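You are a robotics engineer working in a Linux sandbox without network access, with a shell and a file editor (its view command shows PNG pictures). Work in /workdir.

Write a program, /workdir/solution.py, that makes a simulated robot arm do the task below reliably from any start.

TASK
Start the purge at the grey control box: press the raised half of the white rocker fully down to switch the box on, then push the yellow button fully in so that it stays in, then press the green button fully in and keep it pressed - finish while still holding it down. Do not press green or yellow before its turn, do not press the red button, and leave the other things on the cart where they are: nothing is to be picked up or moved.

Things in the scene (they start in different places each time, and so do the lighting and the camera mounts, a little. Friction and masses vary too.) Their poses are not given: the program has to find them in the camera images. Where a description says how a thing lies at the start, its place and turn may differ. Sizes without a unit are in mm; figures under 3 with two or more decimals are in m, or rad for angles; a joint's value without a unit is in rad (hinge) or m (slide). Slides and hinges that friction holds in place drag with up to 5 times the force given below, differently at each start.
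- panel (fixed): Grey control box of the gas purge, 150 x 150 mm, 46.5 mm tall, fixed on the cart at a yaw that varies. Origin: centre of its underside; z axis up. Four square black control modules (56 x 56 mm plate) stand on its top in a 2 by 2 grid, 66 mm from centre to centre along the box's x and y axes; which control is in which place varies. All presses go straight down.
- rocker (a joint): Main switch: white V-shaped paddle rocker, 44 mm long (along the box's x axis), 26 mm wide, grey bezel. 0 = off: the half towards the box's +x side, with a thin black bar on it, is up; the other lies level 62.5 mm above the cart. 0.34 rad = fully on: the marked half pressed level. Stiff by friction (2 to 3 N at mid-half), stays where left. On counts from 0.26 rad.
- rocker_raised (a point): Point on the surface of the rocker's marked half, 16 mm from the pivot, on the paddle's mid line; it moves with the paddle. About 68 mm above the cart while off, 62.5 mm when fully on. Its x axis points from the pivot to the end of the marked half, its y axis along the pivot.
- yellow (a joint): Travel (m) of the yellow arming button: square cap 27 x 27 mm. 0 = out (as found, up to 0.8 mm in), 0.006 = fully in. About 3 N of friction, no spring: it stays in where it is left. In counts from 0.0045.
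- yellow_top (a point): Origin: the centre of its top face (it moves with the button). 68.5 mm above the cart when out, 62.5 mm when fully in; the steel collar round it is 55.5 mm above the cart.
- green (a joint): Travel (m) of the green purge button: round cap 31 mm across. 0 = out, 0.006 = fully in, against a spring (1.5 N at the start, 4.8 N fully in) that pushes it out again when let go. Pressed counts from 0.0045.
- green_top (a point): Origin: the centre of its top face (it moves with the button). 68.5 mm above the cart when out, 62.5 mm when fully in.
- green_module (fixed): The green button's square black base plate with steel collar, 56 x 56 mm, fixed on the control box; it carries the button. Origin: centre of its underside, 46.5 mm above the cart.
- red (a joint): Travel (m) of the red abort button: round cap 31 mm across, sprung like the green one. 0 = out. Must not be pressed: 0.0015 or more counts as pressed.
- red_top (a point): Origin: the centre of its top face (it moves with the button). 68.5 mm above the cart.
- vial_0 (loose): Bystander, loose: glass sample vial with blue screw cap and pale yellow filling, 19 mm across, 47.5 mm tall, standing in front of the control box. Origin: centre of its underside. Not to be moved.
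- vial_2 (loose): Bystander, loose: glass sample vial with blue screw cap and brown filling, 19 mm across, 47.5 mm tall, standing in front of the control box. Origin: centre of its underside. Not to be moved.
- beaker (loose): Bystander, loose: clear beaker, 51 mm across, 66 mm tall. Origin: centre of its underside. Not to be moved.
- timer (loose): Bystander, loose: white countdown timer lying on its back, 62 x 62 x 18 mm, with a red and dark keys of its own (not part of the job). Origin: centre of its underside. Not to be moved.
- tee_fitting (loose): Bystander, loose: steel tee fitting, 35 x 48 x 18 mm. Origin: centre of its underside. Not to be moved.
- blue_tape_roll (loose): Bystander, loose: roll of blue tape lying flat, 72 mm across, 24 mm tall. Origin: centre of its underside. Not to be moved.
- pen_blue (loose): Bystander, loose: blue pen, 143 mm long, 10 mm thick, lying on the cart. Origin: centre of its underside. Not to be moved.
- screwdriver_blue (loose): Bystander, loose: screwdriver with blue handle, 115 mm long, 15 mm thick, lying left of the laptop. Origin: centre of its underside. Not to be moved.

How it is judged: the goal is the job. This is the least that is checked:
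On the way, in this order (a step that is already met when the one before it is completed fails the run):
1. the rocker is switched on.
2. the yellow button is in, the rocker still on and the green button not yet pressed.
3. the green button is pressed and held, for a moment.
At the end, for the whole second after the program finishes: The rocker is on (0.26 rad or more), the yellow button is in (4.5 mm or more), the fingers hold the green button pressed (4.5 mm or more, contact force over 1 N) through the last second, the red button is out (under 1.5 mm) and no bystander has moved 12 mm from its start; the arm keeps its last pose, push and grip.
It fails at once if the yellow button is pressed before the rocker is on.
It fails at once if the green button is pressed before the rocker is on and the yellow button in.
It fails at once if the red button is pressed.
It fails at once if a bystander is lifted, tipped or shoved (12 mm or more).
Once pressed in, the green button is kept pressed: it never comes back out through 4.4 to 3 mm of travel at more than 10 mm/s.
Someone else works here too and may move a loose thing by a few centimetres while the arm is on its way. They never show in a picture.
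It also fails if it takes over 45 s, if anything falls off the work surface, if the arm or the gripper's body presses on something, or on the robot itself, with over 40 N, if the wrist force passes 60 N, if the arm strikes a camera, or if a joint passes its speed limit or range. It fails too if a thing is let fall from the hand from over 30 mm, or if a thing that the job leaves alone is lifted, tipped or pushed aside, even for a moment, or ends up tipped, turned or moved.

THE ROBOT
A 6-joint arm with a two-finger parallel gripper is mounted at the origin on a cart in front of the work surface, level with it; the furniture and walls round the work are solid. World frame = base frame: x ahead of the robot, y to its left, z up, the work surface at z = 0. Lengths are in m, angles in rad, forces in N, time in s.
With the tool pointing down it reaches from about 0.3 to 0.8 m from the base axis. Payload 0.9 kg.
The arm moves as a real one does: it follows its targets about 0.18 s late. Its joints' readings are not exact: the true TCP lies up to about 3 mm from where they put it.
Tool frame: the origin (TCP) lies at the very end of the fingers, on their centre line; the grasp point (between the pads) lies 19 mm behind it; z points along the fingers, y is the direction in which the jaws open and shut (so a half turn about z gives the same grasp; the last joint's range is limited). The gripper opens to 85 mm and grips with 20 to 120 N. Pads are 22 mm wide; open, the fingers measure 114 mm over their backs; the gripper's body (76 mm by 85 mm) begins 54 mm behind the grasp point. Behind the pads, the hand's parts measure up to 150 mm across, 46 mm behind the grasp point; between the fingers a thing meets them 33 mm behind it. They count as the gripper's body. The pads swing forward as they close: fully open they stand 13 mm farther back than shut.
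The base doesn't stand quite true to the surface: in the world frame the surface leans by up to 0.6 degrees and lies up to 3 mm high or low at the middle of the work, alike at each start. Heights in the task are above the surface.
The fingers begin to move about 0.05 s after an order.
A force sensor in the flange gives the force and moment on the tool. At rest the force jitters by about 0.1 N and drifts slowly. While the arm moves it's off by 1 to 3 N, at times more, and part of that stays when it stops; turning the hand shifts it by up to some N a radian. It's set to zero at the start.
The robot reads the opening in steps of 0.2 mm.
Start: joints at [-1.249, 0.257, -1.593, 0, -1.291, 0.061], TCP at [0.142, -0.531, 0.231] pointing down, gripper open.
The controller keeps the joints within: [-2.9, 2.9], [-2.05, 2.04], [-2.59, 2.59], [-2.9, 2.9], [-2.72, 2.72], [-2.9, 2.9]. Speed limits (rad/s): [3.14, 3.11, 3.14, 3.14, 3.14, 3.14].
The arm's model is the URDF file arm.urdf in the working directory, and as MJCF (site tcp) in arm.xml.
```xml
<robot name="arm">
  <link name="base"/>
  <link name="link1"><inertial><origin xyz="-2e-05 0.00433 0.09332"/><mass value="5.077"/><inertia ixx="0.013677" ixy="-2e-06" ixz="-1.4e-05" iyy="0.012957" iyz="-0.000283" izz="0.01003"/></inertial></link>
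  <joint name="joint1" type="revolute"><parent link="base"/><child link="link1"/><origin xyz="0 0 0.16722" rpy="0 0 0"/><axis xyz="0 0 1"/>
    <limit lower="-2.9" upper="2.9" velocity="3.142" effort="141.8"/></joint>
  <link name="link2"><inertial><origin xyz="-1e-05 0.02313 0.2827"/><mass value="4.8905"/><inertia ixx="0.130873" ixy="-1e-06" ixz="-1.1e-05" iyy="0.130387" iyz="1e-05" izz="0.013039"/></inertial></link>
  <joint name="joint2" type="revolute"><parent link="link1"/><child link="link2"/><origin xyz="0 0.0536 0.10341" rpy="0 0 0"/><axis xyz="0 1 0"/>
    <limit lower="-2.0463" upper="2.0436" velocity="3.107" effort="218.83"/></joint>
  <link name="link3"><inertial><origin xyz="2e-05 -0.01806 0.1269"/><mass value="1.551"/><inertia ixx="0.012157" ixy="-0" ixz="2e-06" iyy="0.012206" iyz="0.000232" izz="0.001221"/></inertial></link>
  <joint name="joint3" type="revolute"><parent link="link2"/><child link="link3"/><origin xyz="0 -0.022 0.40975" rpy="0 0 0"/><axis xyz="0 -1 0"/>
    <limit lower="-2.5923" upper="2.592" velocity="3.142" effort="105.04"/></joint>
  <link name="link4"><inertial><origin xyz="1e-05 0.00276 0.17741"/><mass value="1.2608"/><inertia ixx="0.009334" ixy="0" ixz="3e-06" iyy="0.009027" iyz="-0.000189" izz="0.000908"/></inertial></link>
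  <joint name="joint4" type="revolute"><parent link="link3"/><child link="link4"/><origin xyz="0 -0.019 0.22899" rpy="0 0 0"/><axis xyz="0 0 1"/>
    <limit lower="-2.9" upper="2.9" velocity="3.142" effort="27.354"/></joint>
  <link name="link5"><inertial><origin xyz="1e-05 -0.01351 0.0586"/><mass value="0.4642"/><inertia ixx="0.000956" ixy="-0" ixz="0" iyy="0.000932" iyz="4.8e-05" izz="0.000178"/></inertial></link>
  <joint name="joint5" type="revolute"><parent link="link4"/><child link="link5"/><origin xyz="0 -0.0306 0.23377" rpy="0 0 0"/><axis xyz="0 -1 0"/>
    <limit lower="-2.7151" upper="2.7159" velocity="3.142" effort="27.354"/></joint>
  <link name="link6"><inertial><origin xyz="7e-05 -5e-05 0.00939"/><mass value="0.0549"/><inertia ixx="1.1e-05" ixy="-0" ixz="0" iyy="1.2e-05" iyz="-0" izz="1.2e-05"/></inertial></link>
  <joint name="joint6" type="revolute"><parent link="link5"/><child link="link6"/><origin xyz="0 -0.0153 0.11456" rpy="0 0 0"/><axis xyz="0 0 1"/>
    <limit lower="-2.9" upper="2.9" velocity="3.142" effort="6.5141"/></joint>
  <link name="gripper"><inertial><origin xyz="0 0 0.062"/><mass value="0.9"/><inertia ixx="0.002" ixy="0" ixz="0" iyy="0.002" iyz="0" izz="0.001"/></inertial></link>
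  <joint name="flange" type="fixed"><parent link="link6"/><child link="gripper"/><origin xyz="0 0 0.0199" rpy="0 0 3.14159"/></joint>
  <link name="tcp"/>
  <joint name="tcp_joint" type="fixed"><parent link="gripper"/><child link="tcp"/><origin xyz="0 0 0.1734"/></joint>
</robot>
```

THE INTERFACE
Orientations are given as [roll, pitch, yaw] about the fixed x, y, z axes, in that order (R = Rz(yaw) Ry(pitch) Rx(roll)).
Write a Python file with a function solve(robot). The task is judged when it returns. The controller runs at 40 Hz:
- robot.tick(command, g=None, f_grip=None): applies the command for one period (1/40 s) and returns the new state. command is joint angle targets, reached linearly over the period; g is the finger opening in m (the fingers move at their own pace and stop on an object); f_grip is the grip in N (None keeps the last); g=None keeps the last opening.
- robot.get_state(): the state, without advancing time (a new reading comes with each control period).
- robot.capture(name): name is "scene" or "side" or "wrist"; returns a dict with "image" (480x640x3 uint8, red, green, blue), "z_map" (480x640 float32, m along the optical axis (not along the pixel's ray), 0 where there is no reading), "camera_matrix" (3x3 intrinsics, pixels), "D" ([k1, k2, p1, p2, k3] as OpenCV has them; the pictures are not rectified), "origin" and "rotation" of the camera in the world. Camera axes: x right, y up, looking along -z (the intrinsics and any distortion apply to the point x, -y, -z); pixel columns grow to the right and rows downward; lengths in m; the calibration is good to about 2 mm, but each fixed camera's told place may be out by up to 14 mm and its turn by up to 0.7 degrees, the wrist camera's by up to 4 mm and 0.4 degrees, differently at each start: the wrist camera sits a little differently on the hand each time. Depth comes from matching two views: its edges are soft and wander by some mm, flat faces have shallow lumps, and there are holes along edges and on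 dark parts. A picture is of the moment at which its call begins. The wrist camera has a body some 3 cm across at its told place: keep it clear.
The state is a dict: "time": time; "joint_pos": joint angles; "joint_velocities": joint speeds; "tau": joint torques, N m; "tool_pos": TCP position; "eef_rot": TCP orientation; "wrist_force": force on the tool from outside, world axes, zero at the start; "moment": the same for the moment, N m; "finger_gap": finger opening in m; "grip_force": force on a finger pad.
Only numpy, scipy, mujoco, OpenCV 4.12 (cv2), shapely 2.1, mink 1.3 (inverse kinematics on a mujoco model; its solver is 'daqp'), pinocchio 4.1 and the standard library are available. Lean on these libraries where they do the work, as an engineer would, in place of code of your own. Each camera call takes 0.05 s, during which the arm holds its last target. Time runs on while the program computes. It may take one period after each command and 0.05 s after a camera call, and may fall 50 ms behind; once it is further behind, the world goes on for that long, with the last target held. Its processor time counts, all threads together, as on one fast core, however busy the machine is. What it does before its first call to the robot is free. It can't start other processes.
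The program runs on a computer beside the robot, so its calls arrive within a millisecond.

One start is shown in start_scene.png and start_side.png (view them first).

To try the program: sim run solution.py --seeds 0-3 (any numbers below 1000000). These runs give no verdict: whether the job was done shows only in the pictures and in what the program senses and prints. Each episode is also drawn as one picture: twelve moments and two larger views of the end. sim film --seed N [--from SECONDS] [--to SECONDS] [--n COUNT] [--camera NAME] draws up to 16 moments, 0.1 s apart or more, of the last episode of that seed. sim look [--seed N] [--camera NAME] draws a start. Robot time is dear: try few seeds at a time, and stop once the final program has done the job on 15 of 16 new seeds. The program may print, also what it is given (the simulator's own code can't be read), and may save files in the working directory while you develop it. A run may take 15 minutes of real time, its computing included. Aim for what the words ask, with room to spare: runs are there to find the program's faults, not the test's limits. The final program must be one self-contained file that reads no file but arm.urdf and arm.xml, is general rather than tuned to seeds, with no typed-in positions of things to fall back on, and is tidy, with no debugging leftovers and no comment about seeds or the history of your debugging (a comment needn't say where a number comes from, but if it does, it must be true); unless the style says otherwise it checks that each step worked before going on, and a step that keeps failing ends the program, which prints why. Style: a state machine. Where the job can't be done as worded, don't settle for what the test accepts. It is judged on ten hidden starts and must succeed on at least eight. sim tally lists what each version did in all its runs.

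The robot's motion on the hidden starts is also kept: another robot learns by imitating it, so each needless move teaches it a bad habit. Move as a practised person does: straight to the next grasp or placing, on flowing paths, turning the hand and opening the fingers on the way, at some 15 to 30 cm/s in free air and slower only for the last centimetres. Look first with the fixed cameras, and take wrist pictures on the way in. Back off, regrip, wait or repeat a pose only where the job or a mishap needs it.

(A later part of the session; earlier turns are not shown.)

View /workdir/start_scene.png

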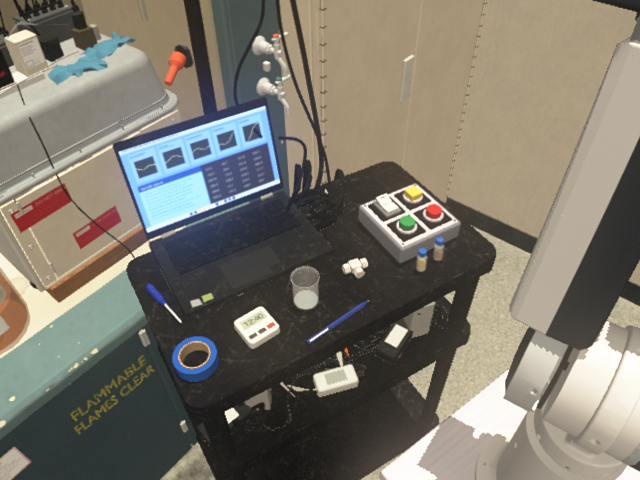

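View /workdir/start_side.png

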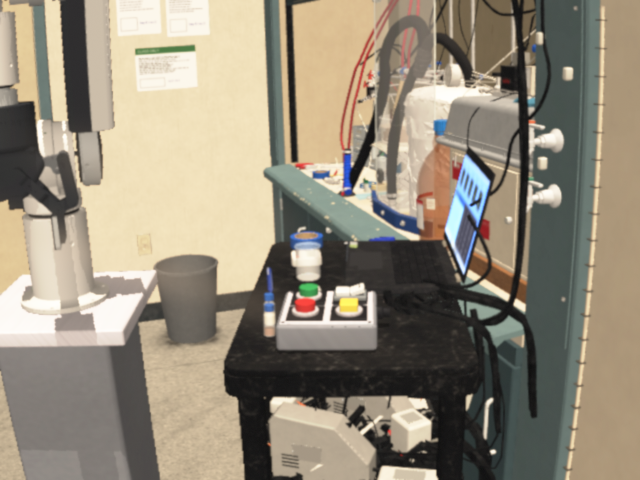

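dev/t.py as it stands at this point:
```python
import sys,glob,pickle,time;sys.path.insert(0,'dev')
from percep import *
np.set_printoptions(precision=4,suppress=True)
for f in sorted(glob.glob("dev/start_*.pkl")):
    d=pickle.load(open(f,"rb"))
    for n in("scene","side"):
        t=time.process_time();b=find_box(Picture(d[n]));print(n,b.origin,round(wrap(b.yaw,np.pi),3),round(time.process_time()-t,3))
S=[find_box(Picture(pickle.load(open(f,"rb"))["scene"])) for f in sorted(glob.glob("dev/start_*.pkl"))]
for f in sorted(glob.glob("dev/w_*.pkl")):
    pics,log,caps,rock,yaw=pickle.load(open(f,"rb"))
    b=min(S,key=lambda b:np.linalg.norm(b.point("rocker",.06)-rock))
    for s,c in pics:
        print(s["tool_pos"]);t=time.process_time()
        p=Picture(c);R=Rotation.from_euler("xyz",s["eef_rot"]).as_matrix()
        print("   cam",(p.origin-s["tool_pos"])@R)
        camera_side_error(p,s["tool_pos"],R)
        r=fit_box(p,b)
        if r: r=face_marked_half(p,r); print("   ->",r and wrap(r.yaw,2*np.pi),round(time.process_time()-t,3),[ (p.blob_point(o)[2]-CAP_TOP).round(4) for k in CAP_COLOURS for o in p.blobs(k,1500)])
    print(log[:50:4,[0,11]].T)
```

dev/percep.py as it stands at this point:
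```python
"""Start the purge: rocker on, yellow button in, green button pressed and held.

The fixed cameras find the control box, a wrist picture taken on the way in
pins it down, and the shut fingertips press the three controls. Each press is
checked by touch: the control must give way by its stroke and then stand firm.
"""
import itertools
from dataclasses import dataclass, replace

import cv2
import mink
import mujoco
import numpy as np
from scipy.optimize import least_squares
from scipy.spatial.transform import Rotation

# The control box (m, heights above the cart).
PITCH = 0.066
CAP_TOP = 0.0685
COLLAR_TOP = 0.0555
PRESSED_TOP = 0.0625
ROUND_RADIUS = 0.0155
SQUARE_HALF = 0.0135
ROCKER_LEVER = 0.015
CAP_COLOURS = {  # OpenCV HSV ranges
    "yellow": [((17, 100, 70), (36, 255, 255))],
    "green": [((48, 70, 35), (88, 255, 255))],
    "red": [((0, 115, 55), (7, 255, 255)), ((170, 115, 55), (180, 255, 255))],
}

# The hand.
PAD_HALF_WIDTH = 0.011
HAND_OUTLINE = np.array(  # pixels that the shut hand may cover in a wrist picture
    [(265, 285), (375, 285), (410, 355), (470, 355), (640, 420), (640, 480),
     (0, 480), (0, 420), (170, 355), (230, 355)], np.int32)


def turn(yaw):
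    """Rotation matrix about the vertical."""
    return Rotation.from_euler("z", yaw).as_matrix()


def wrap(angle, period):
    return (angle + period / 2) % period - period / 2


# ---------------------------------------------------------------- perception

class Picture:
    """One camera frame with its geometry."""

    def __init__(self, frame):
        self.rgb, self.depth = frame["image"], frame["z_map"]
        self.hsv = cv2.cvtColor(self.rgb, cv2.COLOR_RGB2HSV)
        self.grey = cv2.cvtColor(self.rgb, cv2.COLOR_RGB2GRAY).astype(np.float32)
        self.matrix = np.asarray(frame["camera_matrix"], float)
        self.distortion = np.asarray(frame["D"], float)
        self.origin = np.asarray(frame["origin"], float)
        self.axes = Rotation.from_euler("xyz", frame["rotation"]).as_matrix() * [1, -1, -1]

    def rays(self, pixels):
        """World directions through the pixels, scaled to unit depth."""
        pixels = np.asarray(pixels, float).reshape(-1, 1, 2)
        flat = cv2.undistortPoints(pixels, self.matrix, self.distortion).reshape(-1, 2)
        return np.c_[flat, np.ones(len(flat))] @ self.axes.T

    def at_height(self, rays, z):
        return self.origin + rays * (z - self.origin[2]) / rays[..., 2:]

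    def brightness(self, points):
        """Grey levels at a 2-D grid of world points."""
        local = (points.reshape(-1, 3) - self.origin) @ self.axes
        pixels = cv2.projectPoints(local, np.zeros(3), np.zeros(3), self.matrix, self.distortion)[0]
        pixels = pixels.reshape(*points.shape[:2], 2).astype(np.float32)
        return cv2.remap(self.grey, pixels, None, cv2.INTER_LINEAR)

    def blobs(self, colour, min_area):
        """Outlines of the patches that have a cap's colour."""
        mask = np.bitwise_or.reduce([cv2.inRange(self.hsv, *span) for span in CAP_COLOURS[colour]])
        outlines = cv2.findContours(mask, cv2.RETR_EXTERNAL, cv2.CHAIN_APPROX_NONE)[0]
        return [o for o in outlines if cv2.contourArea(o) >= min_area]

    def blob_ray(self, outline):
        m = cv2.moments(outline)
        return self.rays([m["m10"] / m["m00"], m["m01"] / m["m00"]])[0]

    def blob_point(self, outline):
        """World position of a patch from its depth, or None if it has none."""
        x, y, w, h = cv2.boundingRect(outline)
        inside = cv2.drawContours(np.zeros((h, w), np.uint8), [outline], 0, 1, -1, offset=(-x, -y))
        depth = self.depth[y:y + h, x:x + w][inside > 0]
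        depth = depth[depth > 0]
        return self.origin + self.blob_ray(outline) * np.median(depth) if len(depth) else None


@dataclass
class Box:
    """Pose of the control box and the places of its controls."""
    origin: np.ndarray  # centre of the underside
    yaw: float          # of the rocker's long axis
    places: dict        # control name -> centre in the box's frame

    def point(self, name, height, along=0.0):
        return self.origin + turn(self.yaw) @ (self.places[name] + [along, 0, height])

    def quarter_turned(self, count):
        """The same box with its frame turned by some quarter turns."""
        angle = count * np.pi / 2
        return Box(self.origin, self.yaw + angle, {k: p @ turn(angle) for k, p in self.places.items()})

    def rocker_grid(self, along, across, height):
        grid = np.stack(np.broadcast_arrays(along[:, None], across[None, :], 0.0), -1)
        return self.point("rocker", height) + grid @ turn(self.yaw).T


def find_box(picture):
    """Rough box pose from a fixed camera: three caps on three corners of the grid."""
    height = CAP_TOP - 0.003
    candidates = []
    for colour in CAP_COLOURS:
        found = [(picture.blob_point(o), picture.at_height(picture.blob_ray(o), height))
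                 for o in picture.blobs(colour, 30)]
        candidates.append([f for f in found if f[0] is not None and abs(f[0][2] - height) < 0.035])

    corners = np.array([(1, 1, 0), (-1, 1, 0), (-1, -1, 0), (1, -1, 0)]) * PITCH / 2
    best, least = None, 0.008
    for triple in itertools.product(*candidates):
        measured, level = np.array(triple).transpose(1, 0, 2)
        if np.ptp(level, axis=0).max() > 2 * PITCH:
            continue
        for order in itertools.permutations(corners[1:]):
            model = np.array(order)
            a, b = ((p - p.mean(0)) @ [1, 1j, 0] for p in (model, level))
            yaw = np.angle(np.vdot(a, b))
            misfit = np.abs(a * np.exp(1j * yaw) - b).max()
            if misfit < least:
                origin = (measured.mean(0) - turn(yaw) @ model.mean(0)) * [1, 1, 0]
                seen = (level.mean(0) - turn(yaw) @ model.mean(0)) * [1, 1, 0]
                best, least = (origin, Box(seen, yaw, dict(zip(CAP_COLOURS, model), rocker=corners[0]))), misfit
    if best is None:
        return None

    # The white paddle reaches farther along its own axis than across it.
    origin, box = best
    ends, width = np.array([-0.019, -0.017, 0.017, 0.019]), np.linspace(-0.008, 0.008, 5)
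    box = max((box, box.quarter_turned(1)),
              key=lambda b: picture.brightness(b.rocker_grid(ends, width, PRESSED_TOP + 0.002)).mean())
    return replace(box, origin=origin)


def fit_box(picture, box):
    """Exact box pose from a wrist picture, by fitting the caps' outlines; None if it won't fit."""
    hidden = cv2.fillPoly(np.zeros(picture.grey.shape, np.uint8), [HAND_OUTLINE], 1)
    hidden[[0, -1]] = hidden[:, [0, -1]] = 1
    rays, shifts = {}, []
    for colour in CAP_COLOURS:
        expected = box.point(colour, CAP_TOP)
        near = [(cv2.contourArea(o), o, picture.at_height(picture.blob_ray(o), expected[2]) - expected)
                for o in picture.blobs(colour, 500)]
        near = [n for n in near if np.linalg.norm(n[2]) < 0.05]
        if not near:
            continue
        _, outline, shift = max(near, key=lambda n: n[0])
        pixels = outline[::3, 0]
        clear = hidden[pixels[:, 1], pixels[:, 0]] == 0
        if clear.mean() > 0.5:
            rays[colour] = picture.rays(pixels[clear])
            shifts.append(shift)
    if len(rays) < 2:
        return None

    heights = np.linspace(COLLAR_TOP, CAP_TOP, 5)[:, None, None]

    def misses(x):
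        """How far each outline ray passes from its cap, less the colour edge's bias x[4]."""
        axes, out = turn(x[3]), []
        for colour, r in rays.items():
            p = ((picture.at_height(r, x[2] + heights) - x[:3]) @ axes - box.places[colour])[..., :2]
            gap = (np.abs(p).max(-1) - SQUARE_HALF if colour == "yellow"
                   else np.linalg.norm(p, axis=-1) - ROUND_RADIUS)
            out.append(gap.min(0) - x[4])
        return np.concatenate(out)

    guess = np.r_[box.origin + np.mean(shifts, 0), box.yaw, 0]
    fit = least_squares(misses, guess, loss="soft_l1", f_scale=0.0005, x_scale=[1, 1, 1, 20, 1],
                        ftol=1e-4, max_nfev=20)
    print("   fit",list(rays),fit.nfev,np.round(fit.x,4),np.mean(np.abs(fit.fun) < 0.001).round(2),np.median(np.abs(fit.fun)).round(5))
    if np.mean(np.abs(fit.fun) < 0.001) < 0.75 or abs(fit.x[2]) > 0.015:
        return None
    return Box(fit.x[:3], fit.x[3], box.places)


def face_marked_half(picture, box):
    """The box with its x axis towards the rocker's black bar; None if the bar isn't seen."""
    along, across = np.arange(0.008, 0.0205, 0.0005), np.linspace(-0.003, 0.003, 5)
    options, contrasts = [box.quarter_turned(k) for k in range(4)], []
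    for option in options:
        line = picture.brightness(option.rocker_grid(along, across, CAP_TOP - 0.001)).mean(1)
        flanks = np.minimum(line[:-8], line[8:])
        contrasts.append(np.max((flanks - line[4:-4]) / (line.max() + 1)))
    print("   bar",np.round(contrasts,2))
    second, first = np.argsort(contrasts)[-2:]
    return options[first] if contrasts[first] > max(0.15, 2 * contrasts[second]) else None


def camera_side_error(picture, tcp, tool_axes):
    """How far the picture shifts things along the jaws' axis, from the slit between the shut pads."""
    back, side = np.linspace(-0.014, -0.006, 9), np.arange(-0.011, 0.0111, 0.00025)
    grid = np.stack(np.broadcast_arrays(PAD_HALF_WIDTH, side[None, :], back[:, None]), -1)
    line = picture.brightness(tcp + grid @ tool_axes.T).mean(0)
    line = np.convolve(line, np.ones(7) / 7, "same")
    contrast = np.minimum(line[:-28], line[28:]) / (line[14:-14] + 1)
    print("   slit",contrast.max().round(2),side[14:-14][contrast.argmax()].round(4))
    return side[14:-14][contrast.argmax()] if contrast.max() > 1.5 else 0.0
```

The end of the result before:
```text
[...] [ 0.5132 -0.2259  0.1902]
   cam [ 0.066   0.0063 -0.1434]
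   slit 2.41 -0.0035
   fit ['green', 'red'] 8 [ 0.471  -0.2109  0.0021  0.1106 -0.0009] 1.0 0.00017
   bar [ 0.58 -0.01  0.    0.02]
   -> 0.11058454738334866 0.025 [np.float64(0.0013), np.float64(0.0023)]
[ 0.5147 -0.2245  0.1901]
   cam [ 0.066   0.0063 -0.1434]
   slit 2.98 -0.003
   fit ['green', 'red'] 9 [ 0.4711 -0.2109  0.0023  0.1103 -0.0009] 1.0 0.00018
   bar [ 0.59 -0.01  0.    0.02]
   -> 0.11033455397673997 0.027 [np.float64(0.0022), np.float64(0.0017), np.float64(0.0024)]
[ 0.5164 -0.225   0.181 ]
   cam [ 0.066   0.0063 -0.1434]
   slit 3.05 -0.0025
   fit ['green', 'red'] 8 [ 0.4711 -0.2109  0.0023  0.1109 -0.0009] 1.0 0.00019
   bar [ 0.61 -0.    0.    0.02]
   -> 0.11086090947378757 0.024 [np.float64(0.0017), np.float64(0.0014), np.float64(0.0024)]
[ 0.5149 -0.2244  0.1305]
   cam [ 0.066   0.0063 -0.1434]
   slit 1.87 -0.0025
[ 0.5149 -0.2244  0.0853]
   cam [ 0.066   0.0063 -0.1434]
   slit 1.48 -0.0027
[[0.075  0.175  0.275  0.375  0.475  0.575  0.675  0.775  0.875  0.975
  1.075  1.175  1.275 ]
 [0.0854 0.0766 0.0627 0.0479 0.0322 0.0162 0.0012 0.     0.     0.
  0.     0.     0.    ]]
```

```bash
cd /workdir; cat > dev/t2.py <<'E'
import sys,glob,pickle,time;sys.path.insert(0,'dev')
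from percep import *
rows=[]
for f in sorted(glob.glob("dev/w_*.pkl")):
    pics=pickle.load(open(f,"rb"))[0];r=[];r2=[];r3=[]
    for s,c in pics:
        p=Picture(c);R=Rotation.from_euler("xyz",s["eef_rot"]).as_matrix()
        back, side = np.arange(0.008,-0.045,-.00025), np.arange(-0.025, 0.025, 0.00025)
        grid = np.stack(np.broadcast_arrays(PAD_HALF_WIDTH, side[None, :], back[:, None]), -1)
        g=np.clip(p.brightness(s["tool_pos"]+grid@R.T)*1.5,0,255).astype(np.uint8);g=cv2.cvtColor(g,cv2.COLOR_GRAY2BGR)
        g[32,::4]=(0,0,255);g[::4,100]=(0,0,255);r.append(g)
        z=c["z_map"][280:386,245:345];h=cv2.applyColorMap(np.clip((z-.1)/.1*255,0,255).astype(np.uint8),cv2.COLORMAP_JET);h[z==0]=0;r2.append(cv2.resize(h,None,fx=2,fy=2))
    rows+= [np.hstack(r),np.hstack(r2)]
cv2.imwrite("dev/a.png",np.vstack(rows))
E
python3 dev/t2.py
```

View /workdir/dev/a.png

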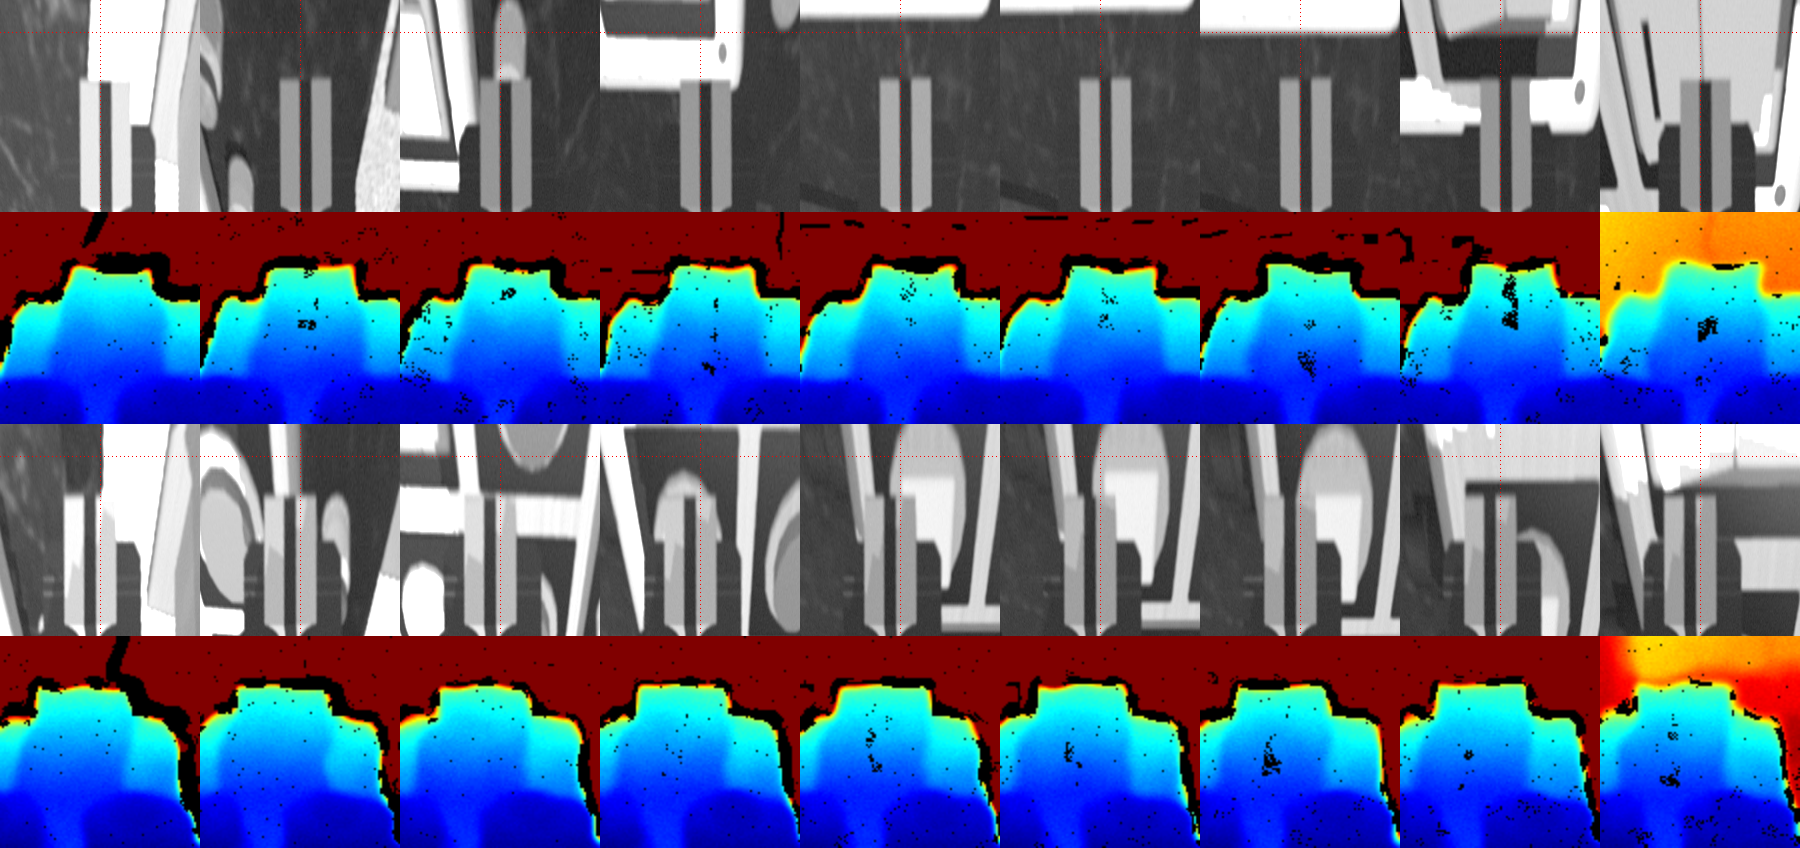

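```bash
cd /workdir; cat > dev/t3.py <<'E'
import sys,glob,pickle,time;sys.path.insert(0,'dev')
from percep import *
np.set_printoptions(precision=4,suppress=True)
for f in sorted(glob.glob("dev/w_*.pkl")):
    s,c=pickle.load(open(f,"rb"))[0][5]
    p=Picture(c);R=Rotation.from_euler("xyz",s["eef_rot"]).as_matrix()
    for v in range(300,380,8):
        u=305 if f==sorted(glob.glob("dev/w_*.pkl"))[0] else 295
        print(v,(p.origin+p.rays([u,v])[0]*np.median(p.depth[v,u-8:u+8])-s["tool_pos"])@R)
E
python3 dev/t3.py
sed -i 's/np.linspace(-0.014, -0.006, 9)/np.linspace(-0.036, -0.022, 15)/' dev/percep.py; python3 dev/t.py | grep slit | tr '\n' ' '
cat > dev/probe3.py <<'E'
import sys;sys.path.insert(0,'/workdir/dev')
from percep import *
import pickle,time
def solve(robot):
    m=mujoco.MjModel.from_xml_path("arm.xml"); cfg=mink.Configuration(m)
    s=robot.get_state(); cfg.update(s["joint_pos"]); task=mink.FrameTask("tcp","site",1.,1.)
    def ik(p,yaw):
        task.set_target(mink.SE3.from_rotation_and_translation(mink.SO3.from_rpy_radians(np.pi,0,yaw),p))
        for _ in range(2): cfg.integrate_inplace(mink.solve_ik(cfg,[task],1.,"daqp",1e-8),1.)
        return cfg.q
    b=find_box(Picture(robot.capture("scene"))); yaw=wrap(b.yaw,np.pi)
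    log=[];pics=[]
    cur=np.r_[s["tool_pos"],s["eef_rot"][2]]
    def tick(x):
        s=robot.tick(ik(x[:3],x[3]),0.,60); log.append(np.r_[s["time"],x,s["tool_pos"],s["wrist_force"],s["finger_gap"],s["moment"]]); return s
    def cap(): pics.append((robot.get_state(),robot.capture("wrist")))
    def move(p,T):
        nonlocal cur
        g=np.r_[p,yaw-np.pi/2];n=int(T*40)
        for i in range(1,n+1):
            u=i/n; tick(cur+(g-cur)*u**3*(10-15*u+6*u*u))
        cur=g
    def press(v,F):
        for _ in range(12): s=tick(cur)
        f0=s["wrist_force"][2]
        while cur[2]>.045:
            cur[2]-=v/40; s=tick(cur)
            if s["wrist_force"][2]-f0>F: break
        for _ in range(20): s=tick(cur)
        cap()
    move(b.point("rocker",.19),2.6);cap()
    p=Picture(pics[0][1]);b=face_marked_half(p,fit_box(p,b))
    for k,a,v in(("rocker",.015,.008),("yellow",0,.012),("green",0,.012)):
        move(b.point(k,.09,a),1.);move(b.point(k,.076,a),.5);press(v,18)
        if k!="green": move(b.point(k,.09,a),1.);cap()
    pickle.dump((pics,np.array(log),b.origin),open("/workdir/dev/p3.pkl","wb"))
E
sim run dev/probe3.py --seeds 0
cat > dev/pl.py <<'E'
import pickle,numpy as np,cv2
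pics,L,o=pickle.load(open("dev/p3.pkl","rb"));np.set_printoptions(precision=2,suppress=True,linewidth=150)
print(o*1e3)
for r in L[::2]:
    if r[7]<.08: print(np.r_[r[0],r[3]*1e3,r[7]*1e3,(r[5:7]-r[1:3])*1e3,r[8:11]])
ims=[c["image"][...,::-1] for s,c in pics]
cv2.imwrite("dev/a.png",np.vstack([np.hstack(ims[i:i+3]) for i in (0,3)]))
E
python3 dev/pl.py
```

View /workdir/dev/a.png

```text
300 [-0.0679 -0.0034  0.1864]
308 [ 0.066   0.0063 -0.1434]
316 [ 0.0081  0.0024 -0.0124]
324 [ 0.0083  0.0025 -0.018 ]
332 [ 0.0079  0.0026 -0.022 ]
340 [ 0.0082  0.0028 -0.0271]
348 [ 0.0089  0.0029 -0.0328]
356 [ 0.009   0.003  -0.0368]
364 [ 0.0083  0.0031 -0.0393]
372 [ 0.0074  0.0031 -0.0412]
300 [-0.0379 -0.0065  0.1127]
308 [ 0.0093 -0.0004 -0.0097]
316 [ 0.0093 -0.0002 -0.0151]
324 [ 0.0092  0.     -0.0199]
332 [ 0.0091  0.0002 -0.0246]
340 [ 0.0096  0.0005 -0.0298]
348 [ 0.0097  0.0007 -0.0343]
356 [ 0.0099  0.0009 -0.0386]
364 [ 0.0103  0.0011 -0.043 ]
372 [ 0.0104  0.0012 -0.0464]
   slit 3.01 0.0013    slit 3.05 0.0013    slit 3.01 0.0013    slit 3.03 0.0013    slit 3.04 0.0013    slit 3.03 0.0013    slit 3.04 0.0013    slit 3.04 0.0013    slit 3.03 0.0015    slit 3.06 -0.0027    slit 3.03 -0.0027    slit 2.98 -0.0027    slit 3.01 -0.0025    slit 3.06 -0.0027    slit 3.06 -0.0027    slit 3.06 -0.0027    slit 3.04 -0.0027    slit 2.99 -0.0027 seed 0: ran (18.83 s, 0.08 s of it while the program computed)
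  peaks (forces smoothed over 0.04 s; joint_speed as a share of its limit): {'wrist_N': 33.11, 'joint_speed': 0.27}
  printed:
       fit ['yellow', 'green', 'red'] 9 [ 5.3310e-01 -1.8860e-01  2.5000e-03  3.2356e+00 -9.0000e-04] 1.0 0.00022
       bar [0.   0.   0.72 0.01]
seed 0 drawn, picture: /workdir/pics/film_7_0.png
1 run
[ 533.08 -188.65    2.5 ]
[ 4.28 78.5  79.83 -0.21  0.04  1.83 -0.36 -0.2 ]
[ 4.33 78.5  79.14 -0.2   0.03  0.98 -0.22 -1.05]
[ 4.38 78.5  78.85 -0.11  0.02  0.99 -0.32 -0.91]
[ 4.42 78.5  78.76 -0.02  0.    0.89 -0.25 -1.01]
[ 4.47 78.5  78.74  0.05 -0.01  1.15 -0.1  -0.94]
[ 4.53 78.3  78.73  0.08 -0.01  1.03 -0.25 -0.63]
[ 4.58 77.9  78.7   0.1  -0.01  1.01 -0.4  -0.79]
[ 4.62 77.5  78.67  0.14 -0.02  0.82 -0.61 -0.48]
[ 4.67 77.1  78.42  0.14 -0.02  0.77 -0.21 -0.71]
[ 4.72 76.7  78.06  0.11 -0.01  1.04 -0.17 -0.31]
[ 4.78 76.3  77.64  0.06  0.    0.88 -0.77 -0.34]
[ 4.83 75.9  77.21  0.02  0.01  0.91 -0.29 -0.59]
[ 4.88 75.5  76.79  0.    0.02  0.9  -0.55 -0.5 ]
[ 4.92 75.1  76.39  0.    0.02  1.07 -0.08 -0.5 ]
[ 4.97 74.7  75.99 -0.    0.02  0.72 -0.33 -0.94]
[ 5.03 74.3  75.59 -0.    0.02  0.63 -0.19 -0.53]
[ 5.08 73.9  75.21  0.01  0.02  1.11 -0.71 -0.26]
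[ 5.12 73.5  74.81  0.    0.02  0.43 -0.49 -0.35]
[ 5.17 73.1  74.41  0.    0.02  0.33 -0.92  0.17]
[ 5.22 72.7  74.01 -0.    0.02  0.82 -0.68  0.44]
[ 5.28 72.3  73.61 -0.    0.02  0.7  -0.82  0.23]
[ 5.33 71.9  73.22  0.    0.01  1.06 -0.23 -0.62]
[ 5.38 71.5  72.82  0.    0.02  0.89  0.12  0.11]
[ 5.42 71.1  72.41  0.    0.02  0.93 -0.53  0.05]
[ 5.47 70.7  72.02  0.    0.02  0.94 -0.42  0.18]
[ 5.53 70.3  71.62  0.    0.02  1.19 -0.89  0.06]
[ 5.58 69.9  71.22  0.    0.02  1.24 -0.35 -0.26]
[ 5.62 69.5  70.82  0.01  0.02  0.84 -0.07 -0.2 ]
[ 5.67 69.1  70.42  0.    0.02  1.43 -0.49  0.1 ]
[ 5.72 68.7  70.02  0.    0.02  1.65 -0.83  0.76]
[ 5.78 68.3  69.82  0.06  0.    0.46 -0.    5.56]
[ 5.83 67.9  69.68  0.14 -0.01 -0.07  0.47  5.17]
[ 5.88 67.5  69.46  0.23 -0.03  0.04  0.83  5.36]
[ 5.92 67.1  69.13  0.3  -0.04  0.62  1.07  5.65]
[ 5.97 66.7  68.74  0.41 -0.05  0.69  1.47  5.96]
[ 6.03 66.3  68.37  0.51 -0.01  0.53  1.68  5.61]
[ 6.08 65.9  68.    0.6   0.    0.6   1.57  5.44]
[ 6.12 65.5  67.64  0.68  0.    0.81  1.69  5.04]
[ 6.17 65.1  67.26  0.76  0.    1.08  1.77  5.58]
[ 6.22 64.7  66.89  0.83  0.01  1.25  1.05  5.19]
[ 6.28 64.3  66.52  0.9   0.    1.42  1.67  5.29]
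[ 6.33 63.9  66.14  0.97  0.01  1.39  1.74  5.7 ]
[ 6.38 63.5  65.77  1.02  0.02  2.25  2.07  5.38]
[ 6.42 63.1  65.38  1.07  0.02  1.43  1.78  5.57]
[ 6.47 62.7  65.    1.12  0.02  1.59  2.33  6.21]
[ 6.53 62.3  64.62  1.16  0.03  1.61  1.63  5.7 ]
[ 6.58 61.9  64.23  1.2   0.03  1.59  2.04  5.84]
[ 6.62 61.5  63.85  1.22  0.03  1.38  2.12  6.2 ]
[ 6.67 61.1  63.45  1.24  0.03  1.64  2.6   6.28]
[ 6.72 60.7  63.08  1.27  0.04  2.16  2.63  6.34]
[ 6.78 60.3  62.81  1.29  0.04  0.37  2.75 11.37]
[ 6.83 59.9  62.77  1.29  0.04  0.13  3.18 14.75]
[ 6.88 59.5  62.74  1.31  0.03 -1.21  3.42 16.51]
[ 6.92 59.3  62.69  1.32  0.03 -2.05  4.15 20.08]
[ 6.97 59.3  62.64  1.32  0.03 -2.8   4.27 23.25]
[ 7.03 59.3  62.63  1.34  0.02 -3.21  4.32 24.39]
[ 7.08 59.3  62.61  1.34  0.02 -3.64  4.43 25.16]
[ 7.12 59.3  62.61  1.34  0.02 -3.99  4.28 25.57]
[ 7.17 59.3  62.61  1.35  0.01 -4.15  4.75 25.65]
[ 7.22 59.3  62.61  1.35  0.02 -4.15  4.63 26.01]
[ 7.28 59.3  62.61  1.35  0.01 -4.02  4.68 25.8 ]
[ 7.33 59.3  62.61  1.35  0.01 -3.99  4.71 26.13]
[ 7.38 59.3  62.6   1.34  0.02 -3.77  4.65 25.98]
[ 7.47 59.3  62.61  1.35  0.02 -4.03  4.63 25.89]
[ 7.53 59.42 62.61  1.35  0.02 -4.11  4.58 25.99]
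[ 7.58 59.83 62.61  1.35  0.02 -4.11  4.68 26.1 ]
[ 7.62 60.64 62.6   1.34  0.02 -4.16  4.68 25.8 ]
[ 7.67 61.92 62.6   1.35  0.02 -4.1   4.64 26.13]
[ 7.72 63.67 62.61  1.35  0.02 -4.24  4.5  26.13]
[ 7.78 65.86 62.6   1.35  0.02 -4.07  4.7  26.07]
[ 7.83 68.44 62.62  1.29  0.03 -1.39  3.72 23.85]
[ 7.88 71.3  62.79  1.23  0.05  2.85  2.17  8.81]
[ 7.92 74.34 63.11  0.47  0.22  1.25  0.32 -0.99]
[ 7.97 77.45 64.07 -1.09  0.58  0.72 -0.65 -0.72]
[ 8.03 80.5  66.   -2.25  0.86  1.36  0.06 -1.01]
[ 8.07 83.36 68.87 -2.89  1.02  1.47  0.84 -1.38]
[ 8.12 85.94 72.61 -2.54  0.93  0.49  0.2  -0.47]
[ 8.18 88.13 76.58 -1.78  0.75  0.6   0.11 -0.61]
[10.12 78.5  79.85  0.58 -0.14  1.85  1.05  0.04]
[10.18 78.5  79.37  0.45 -0.11  1.99  0.2   0.14]
[10.22 78.5  79.15  0.4  -0.09  1.55  0.07  0.12]
[10.28 78.5  79.04  0.37 -0.08  1.77 -0.52  0.15]
[10.32 78.2  78.95  0.32 -0.06  1.7  -0.11  0.42]
[10.38 77.6  78.86  0.27 -0.04  1.76 -0.22  0.44]
[10.43 77.   78.74  0.28 -0.04  1.95 -0.16  0.49]
[10.47 76.4  78.41  0.27 -0.04  1.9   0.15  0.23]
[10.53 75.8  77.88  0.21 -0.03  1.12 -0.06  0.11]
[10.57 75.2  77.26  0.13 -0.    1.11 -0.16  0.41]
[10.62 74.6  76.62  0.08  0.01  1.45 -0.25  0.61]
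[10.68 74.   75.98  0.04  0.01  1.55 -0.43  0.55]
[10.72 73.4  75.37  0.02  0.02  1.31 -0.42  0.75]
[10.78 72.8  74.76  0.01  0.01  0.8  -0.17  0.67]
[10.82 72.2  74.17  0.01  0.02  0.97 -0.56  0.72]
[10.88 71.6  73.57  0.01  0.02  0.77  0.06  0.62]
[10.93 71.   72.96 -0.    0.02  0.93 -0.08 -0.2 ]
[10.97 70.4  72.37  0.01  0.02  1.43 -0.27 -0.19]
[11.03 69.8  71.77  0.    0.02  1.33 -0.2  -0.2 ]
[11.07 69.2  71.17  0.    0.02  0.77 -0.09 -0.7 ]
[11.12 68.6  70.58 -0.    0.02  0.73 -0.62 -0.45]
[11.18 68.   69.97 -0.    0.02  0.38 -0.48 -0.63]
[11.22 67.4  69.38  0.01  0.02  0.86 -0.37 -0.49]
[11.28 66.8  68.78  0.01  0.02 -0.18 -0.48 -0.59]
[11.32 66.2  68.64  0.06  0.   -1.82  0.42 10.97]
[11.38 65.6  68.62  0.08 -0.   -2.54  0.28 11.08]
[11.43 65.   68.49  0.1  -0.01 -2.97  0.55 11.02]
[11.47 64.4  68.12  0.13 -0.01 -3.61  0.99 10.61]
[11.53 63.8  67.58  0.13 -0.02 -3.59  1.15 11.41]
[11.57 63.2  66.93  0.13 -0.01 -3.04  1.25 11.6 ]
[11.62 62.6  66.3   0.13 -0.01 -3.52  1.2  12.19]
[11.68 62.   65.69  0.14 -0.02 -3.26  0.5  11.86]
[11.72 61.4  65.09  0.14 -0.01 -2.52  0.84 12.12]
[11.78 60.8  64.49  0.15 -0.02 -2.64  0.83 11.99]
[11.82 60.2  63.89  0.15 -0.02 -2.6   0.91 11.93]
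[11.88 59.6  63.29  0.16 -0.02 -2.63  0.61 11.39]
[11.93 59.3  63.04  0.19 -0.06 -4.06  2.91 23.81]
[11.97 59.3  63.03  0.19 -0.04 -4.07  2.02 23.3 ]
[12.03 59.3  63.03  0.22 -0.05 -5.23  2.29 23.51]
[12.07 59.3  63.02  0.23 -0.04 -5.63  2.74 23.89]
[12.12 59.3  63.01  0.23 -0.04 -5.82  2.59 25.34]
[12.18 59.3  62.99  0.24 -0.05 -6.15  2.78 27.06]
[12.22 59.3  63.    0.24 -0.05 -6.4   3.22 27.  ]
[12.28 59.3  63.    0.24 -0.04 -6.15  2.71 26.88]
[12.32 59.3  62.99  0.23 -0.04 -6.29  3.01 26.95]
[12.38 59.3  63.    0.23 -0.05 -6.27  3.09 26.73]
[12.47 59.3  63.    0.24 -0.05 -6.33  3.04 27.23]
[12.53 59.42 63.    0.24 -0.05 -6.23  2.94 26.87]
[12.57 59.83 63.    0.24 -0.05 -6.16  2.91 27.19]
[12.62 60.64 62.99  0.23 -0.04 -6.11  2.93 27.02]
[12.68 61.92 62.99  0.24 -0.05 -6.18  2.97 26.95]
[12.72 63.67 62.99  0.24 -0.04 -6.25  3.18 27.05]
[12.78 65.86 63.    0.24 -0.05 -6.35  2.98 26.95]
[12.82 68.44 63.    0.19 -0.04 -4.31  2.4  25.66]
[12.88 71.3  63.06  0.11 -0.02 -0.76  0.67 12.69]
[12.93 74.34 63.23 -0.05  0.02  2.45 -0.76 -0.35]
[12.97 77.45 63.91 -1.08  0.24  2.44 -0.9  -0.51]
[13.03 80.5  65.61 -2.37  0.51  1.34 -1.02 -0.77]
[13.07 83.36 68.43 -2.97  0.64  1.81  0.35 -0.71]
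[13.12 85.94 72.26 -2.56  0.55  0.59 -0.41 -0.12]
[13.18 88.13 76.34 -1.77  0.39  0.88  0.18 -0.18]
[15.12 78.5  79.83  0.05  0.13  0.2  -0.04  0.34]
[15.18 78.5  79.3   0.05  0.09  0.45 -0.47  0.38]
[15.22 78.5  79.07  0.09  0.05  0.64 -0.48  0.75]
[15.28 78.5  78.97  0.13  0.    0.89 -0.68  0.45]
[15.32 78.2  78.89  0.14 -0.01  0.81 -0.6   0.38]
[15.38 77.6  78.82  0.14 -0.03  0.87 -0.79  0.31]
[15.43 77.   78.64  0.16 -0.03  1.12 -0.73  0.44]
[15.47 76.4  78.3   0.16 -0.04  0.49 -0.71  0.1 ]
[15.53 75.8  77.81  0.13 -0.04  0.58 -0.91 -0.18]
[15.57 75.2  77.22  0.08 -0.03  1.13 -1.26  0.3 ]
[15.62 74.6  76.6   0.04 -0.01  2.19 -0.23  0.01]
[15.68 74.   75.98  0.02 -0.01  2.29 -0.18 -0.19]
[15.72 73.4  75.36 -0.   -0.    2.42  0.17  0.11]
[15.78 72.8  74.76 -0.    0.    1.65  0.39 -0.54]
[15.82 72.2  74.16 -0.01  0.    1.04  0.01 -0.46]
[15.88 71.6  73.57 -0.01  0.    0.87  0.25  0.12]
[15.93 71.   72.97 -0.   -0.    1.04  0.89 -0.63]
[15.97 70.4  72.37 -0.    0.    1.03  1.01 -0.13]
[16.02 69.8  71.77 -0.    0.01  1.33 -0.1   0.2 ]
[16.07 69.2  71.18  0.   -0.    1.24  0.23  0.19]
[16.12 68.6  70.58 -0.01  0.    0.99  0.32 -0.23]
[16.18 68.   69.99  0.    0.    1.08  0.06 -0.13]
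[16.23 67.4  69.38 -0.    0.    1.29 -0.03  0.18]
[16.27 66.8  68.86  0.02 -0.01  0.83  0.11  1.98]
[16.32 66.2  68.35  0.03 -0.01 -0.19  0.08  2.46]
[16.38 65.6  67.8   0.04 -0.01 -0.46 -0.17  2.44]
[16.43 65.   67.21  0.04 -0.02 -0.18  0.13  2.3 ]
[16.48 64.4  66.62  0.05 -0.02  0.8   0.62  2.67]
[16.52 63.8  66.02  0.05 -0.03  0.55  0.36  2.96]
[16.57 63.2  65.42  0.06 -0.03  0.49  0.32  3.17]
[16.62 62.6  64.82  0.07 -0.03 -0.11  0.65  3.44]
[16.68 62.   64.22  0.07 -0.03 -0.16  0.64  3.97]
[16.73 61.4  63.62  0.08 -0.04 -0.31  0.89  3.76]
[16.77 60.8  63.1   0.11 -0.05 -1.24  1.17 10.05]
[16.82 60.2  63.    0.11 -0.05 -1.63  1.55 15.9 ]
[16.88 59.6  62.96  0.14 -0.07 -2.89  2.4  18.13]
[16.93 59.3  62.87  0.17 -0.07 -3.83  2.76 22.67]
[16.98 59.3  62.8   0.19 -0.09 -5.16  3.27 26.98]
[17.02 59.3  62.76  0.2  -0.09 -5.8   3.61 29.2 ]
[17.07 59.3  62.75  0.22 -0.09 -6.21  4.3  30.04]
[17.12 59.3  62.74  0.22 -0.09 -6.34  4.04 30.72]
[17.18 59.3  62.73  0.22 -0.09 -6.55  4.33 30.98]
[17.23 59.3  62.73  0.23 -0.1  -6.64  4.11 31.18]
[17.27 59.3  62.73  0.23 -0.1  -6.69  4.46 31.12]
[17.32 59.3  62.73  0.23 -0.09 -6.79  4.28 30.96]
[17.38 59.3  62.72  0.23 -0.09 -6.68  4.24 31.32]
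```

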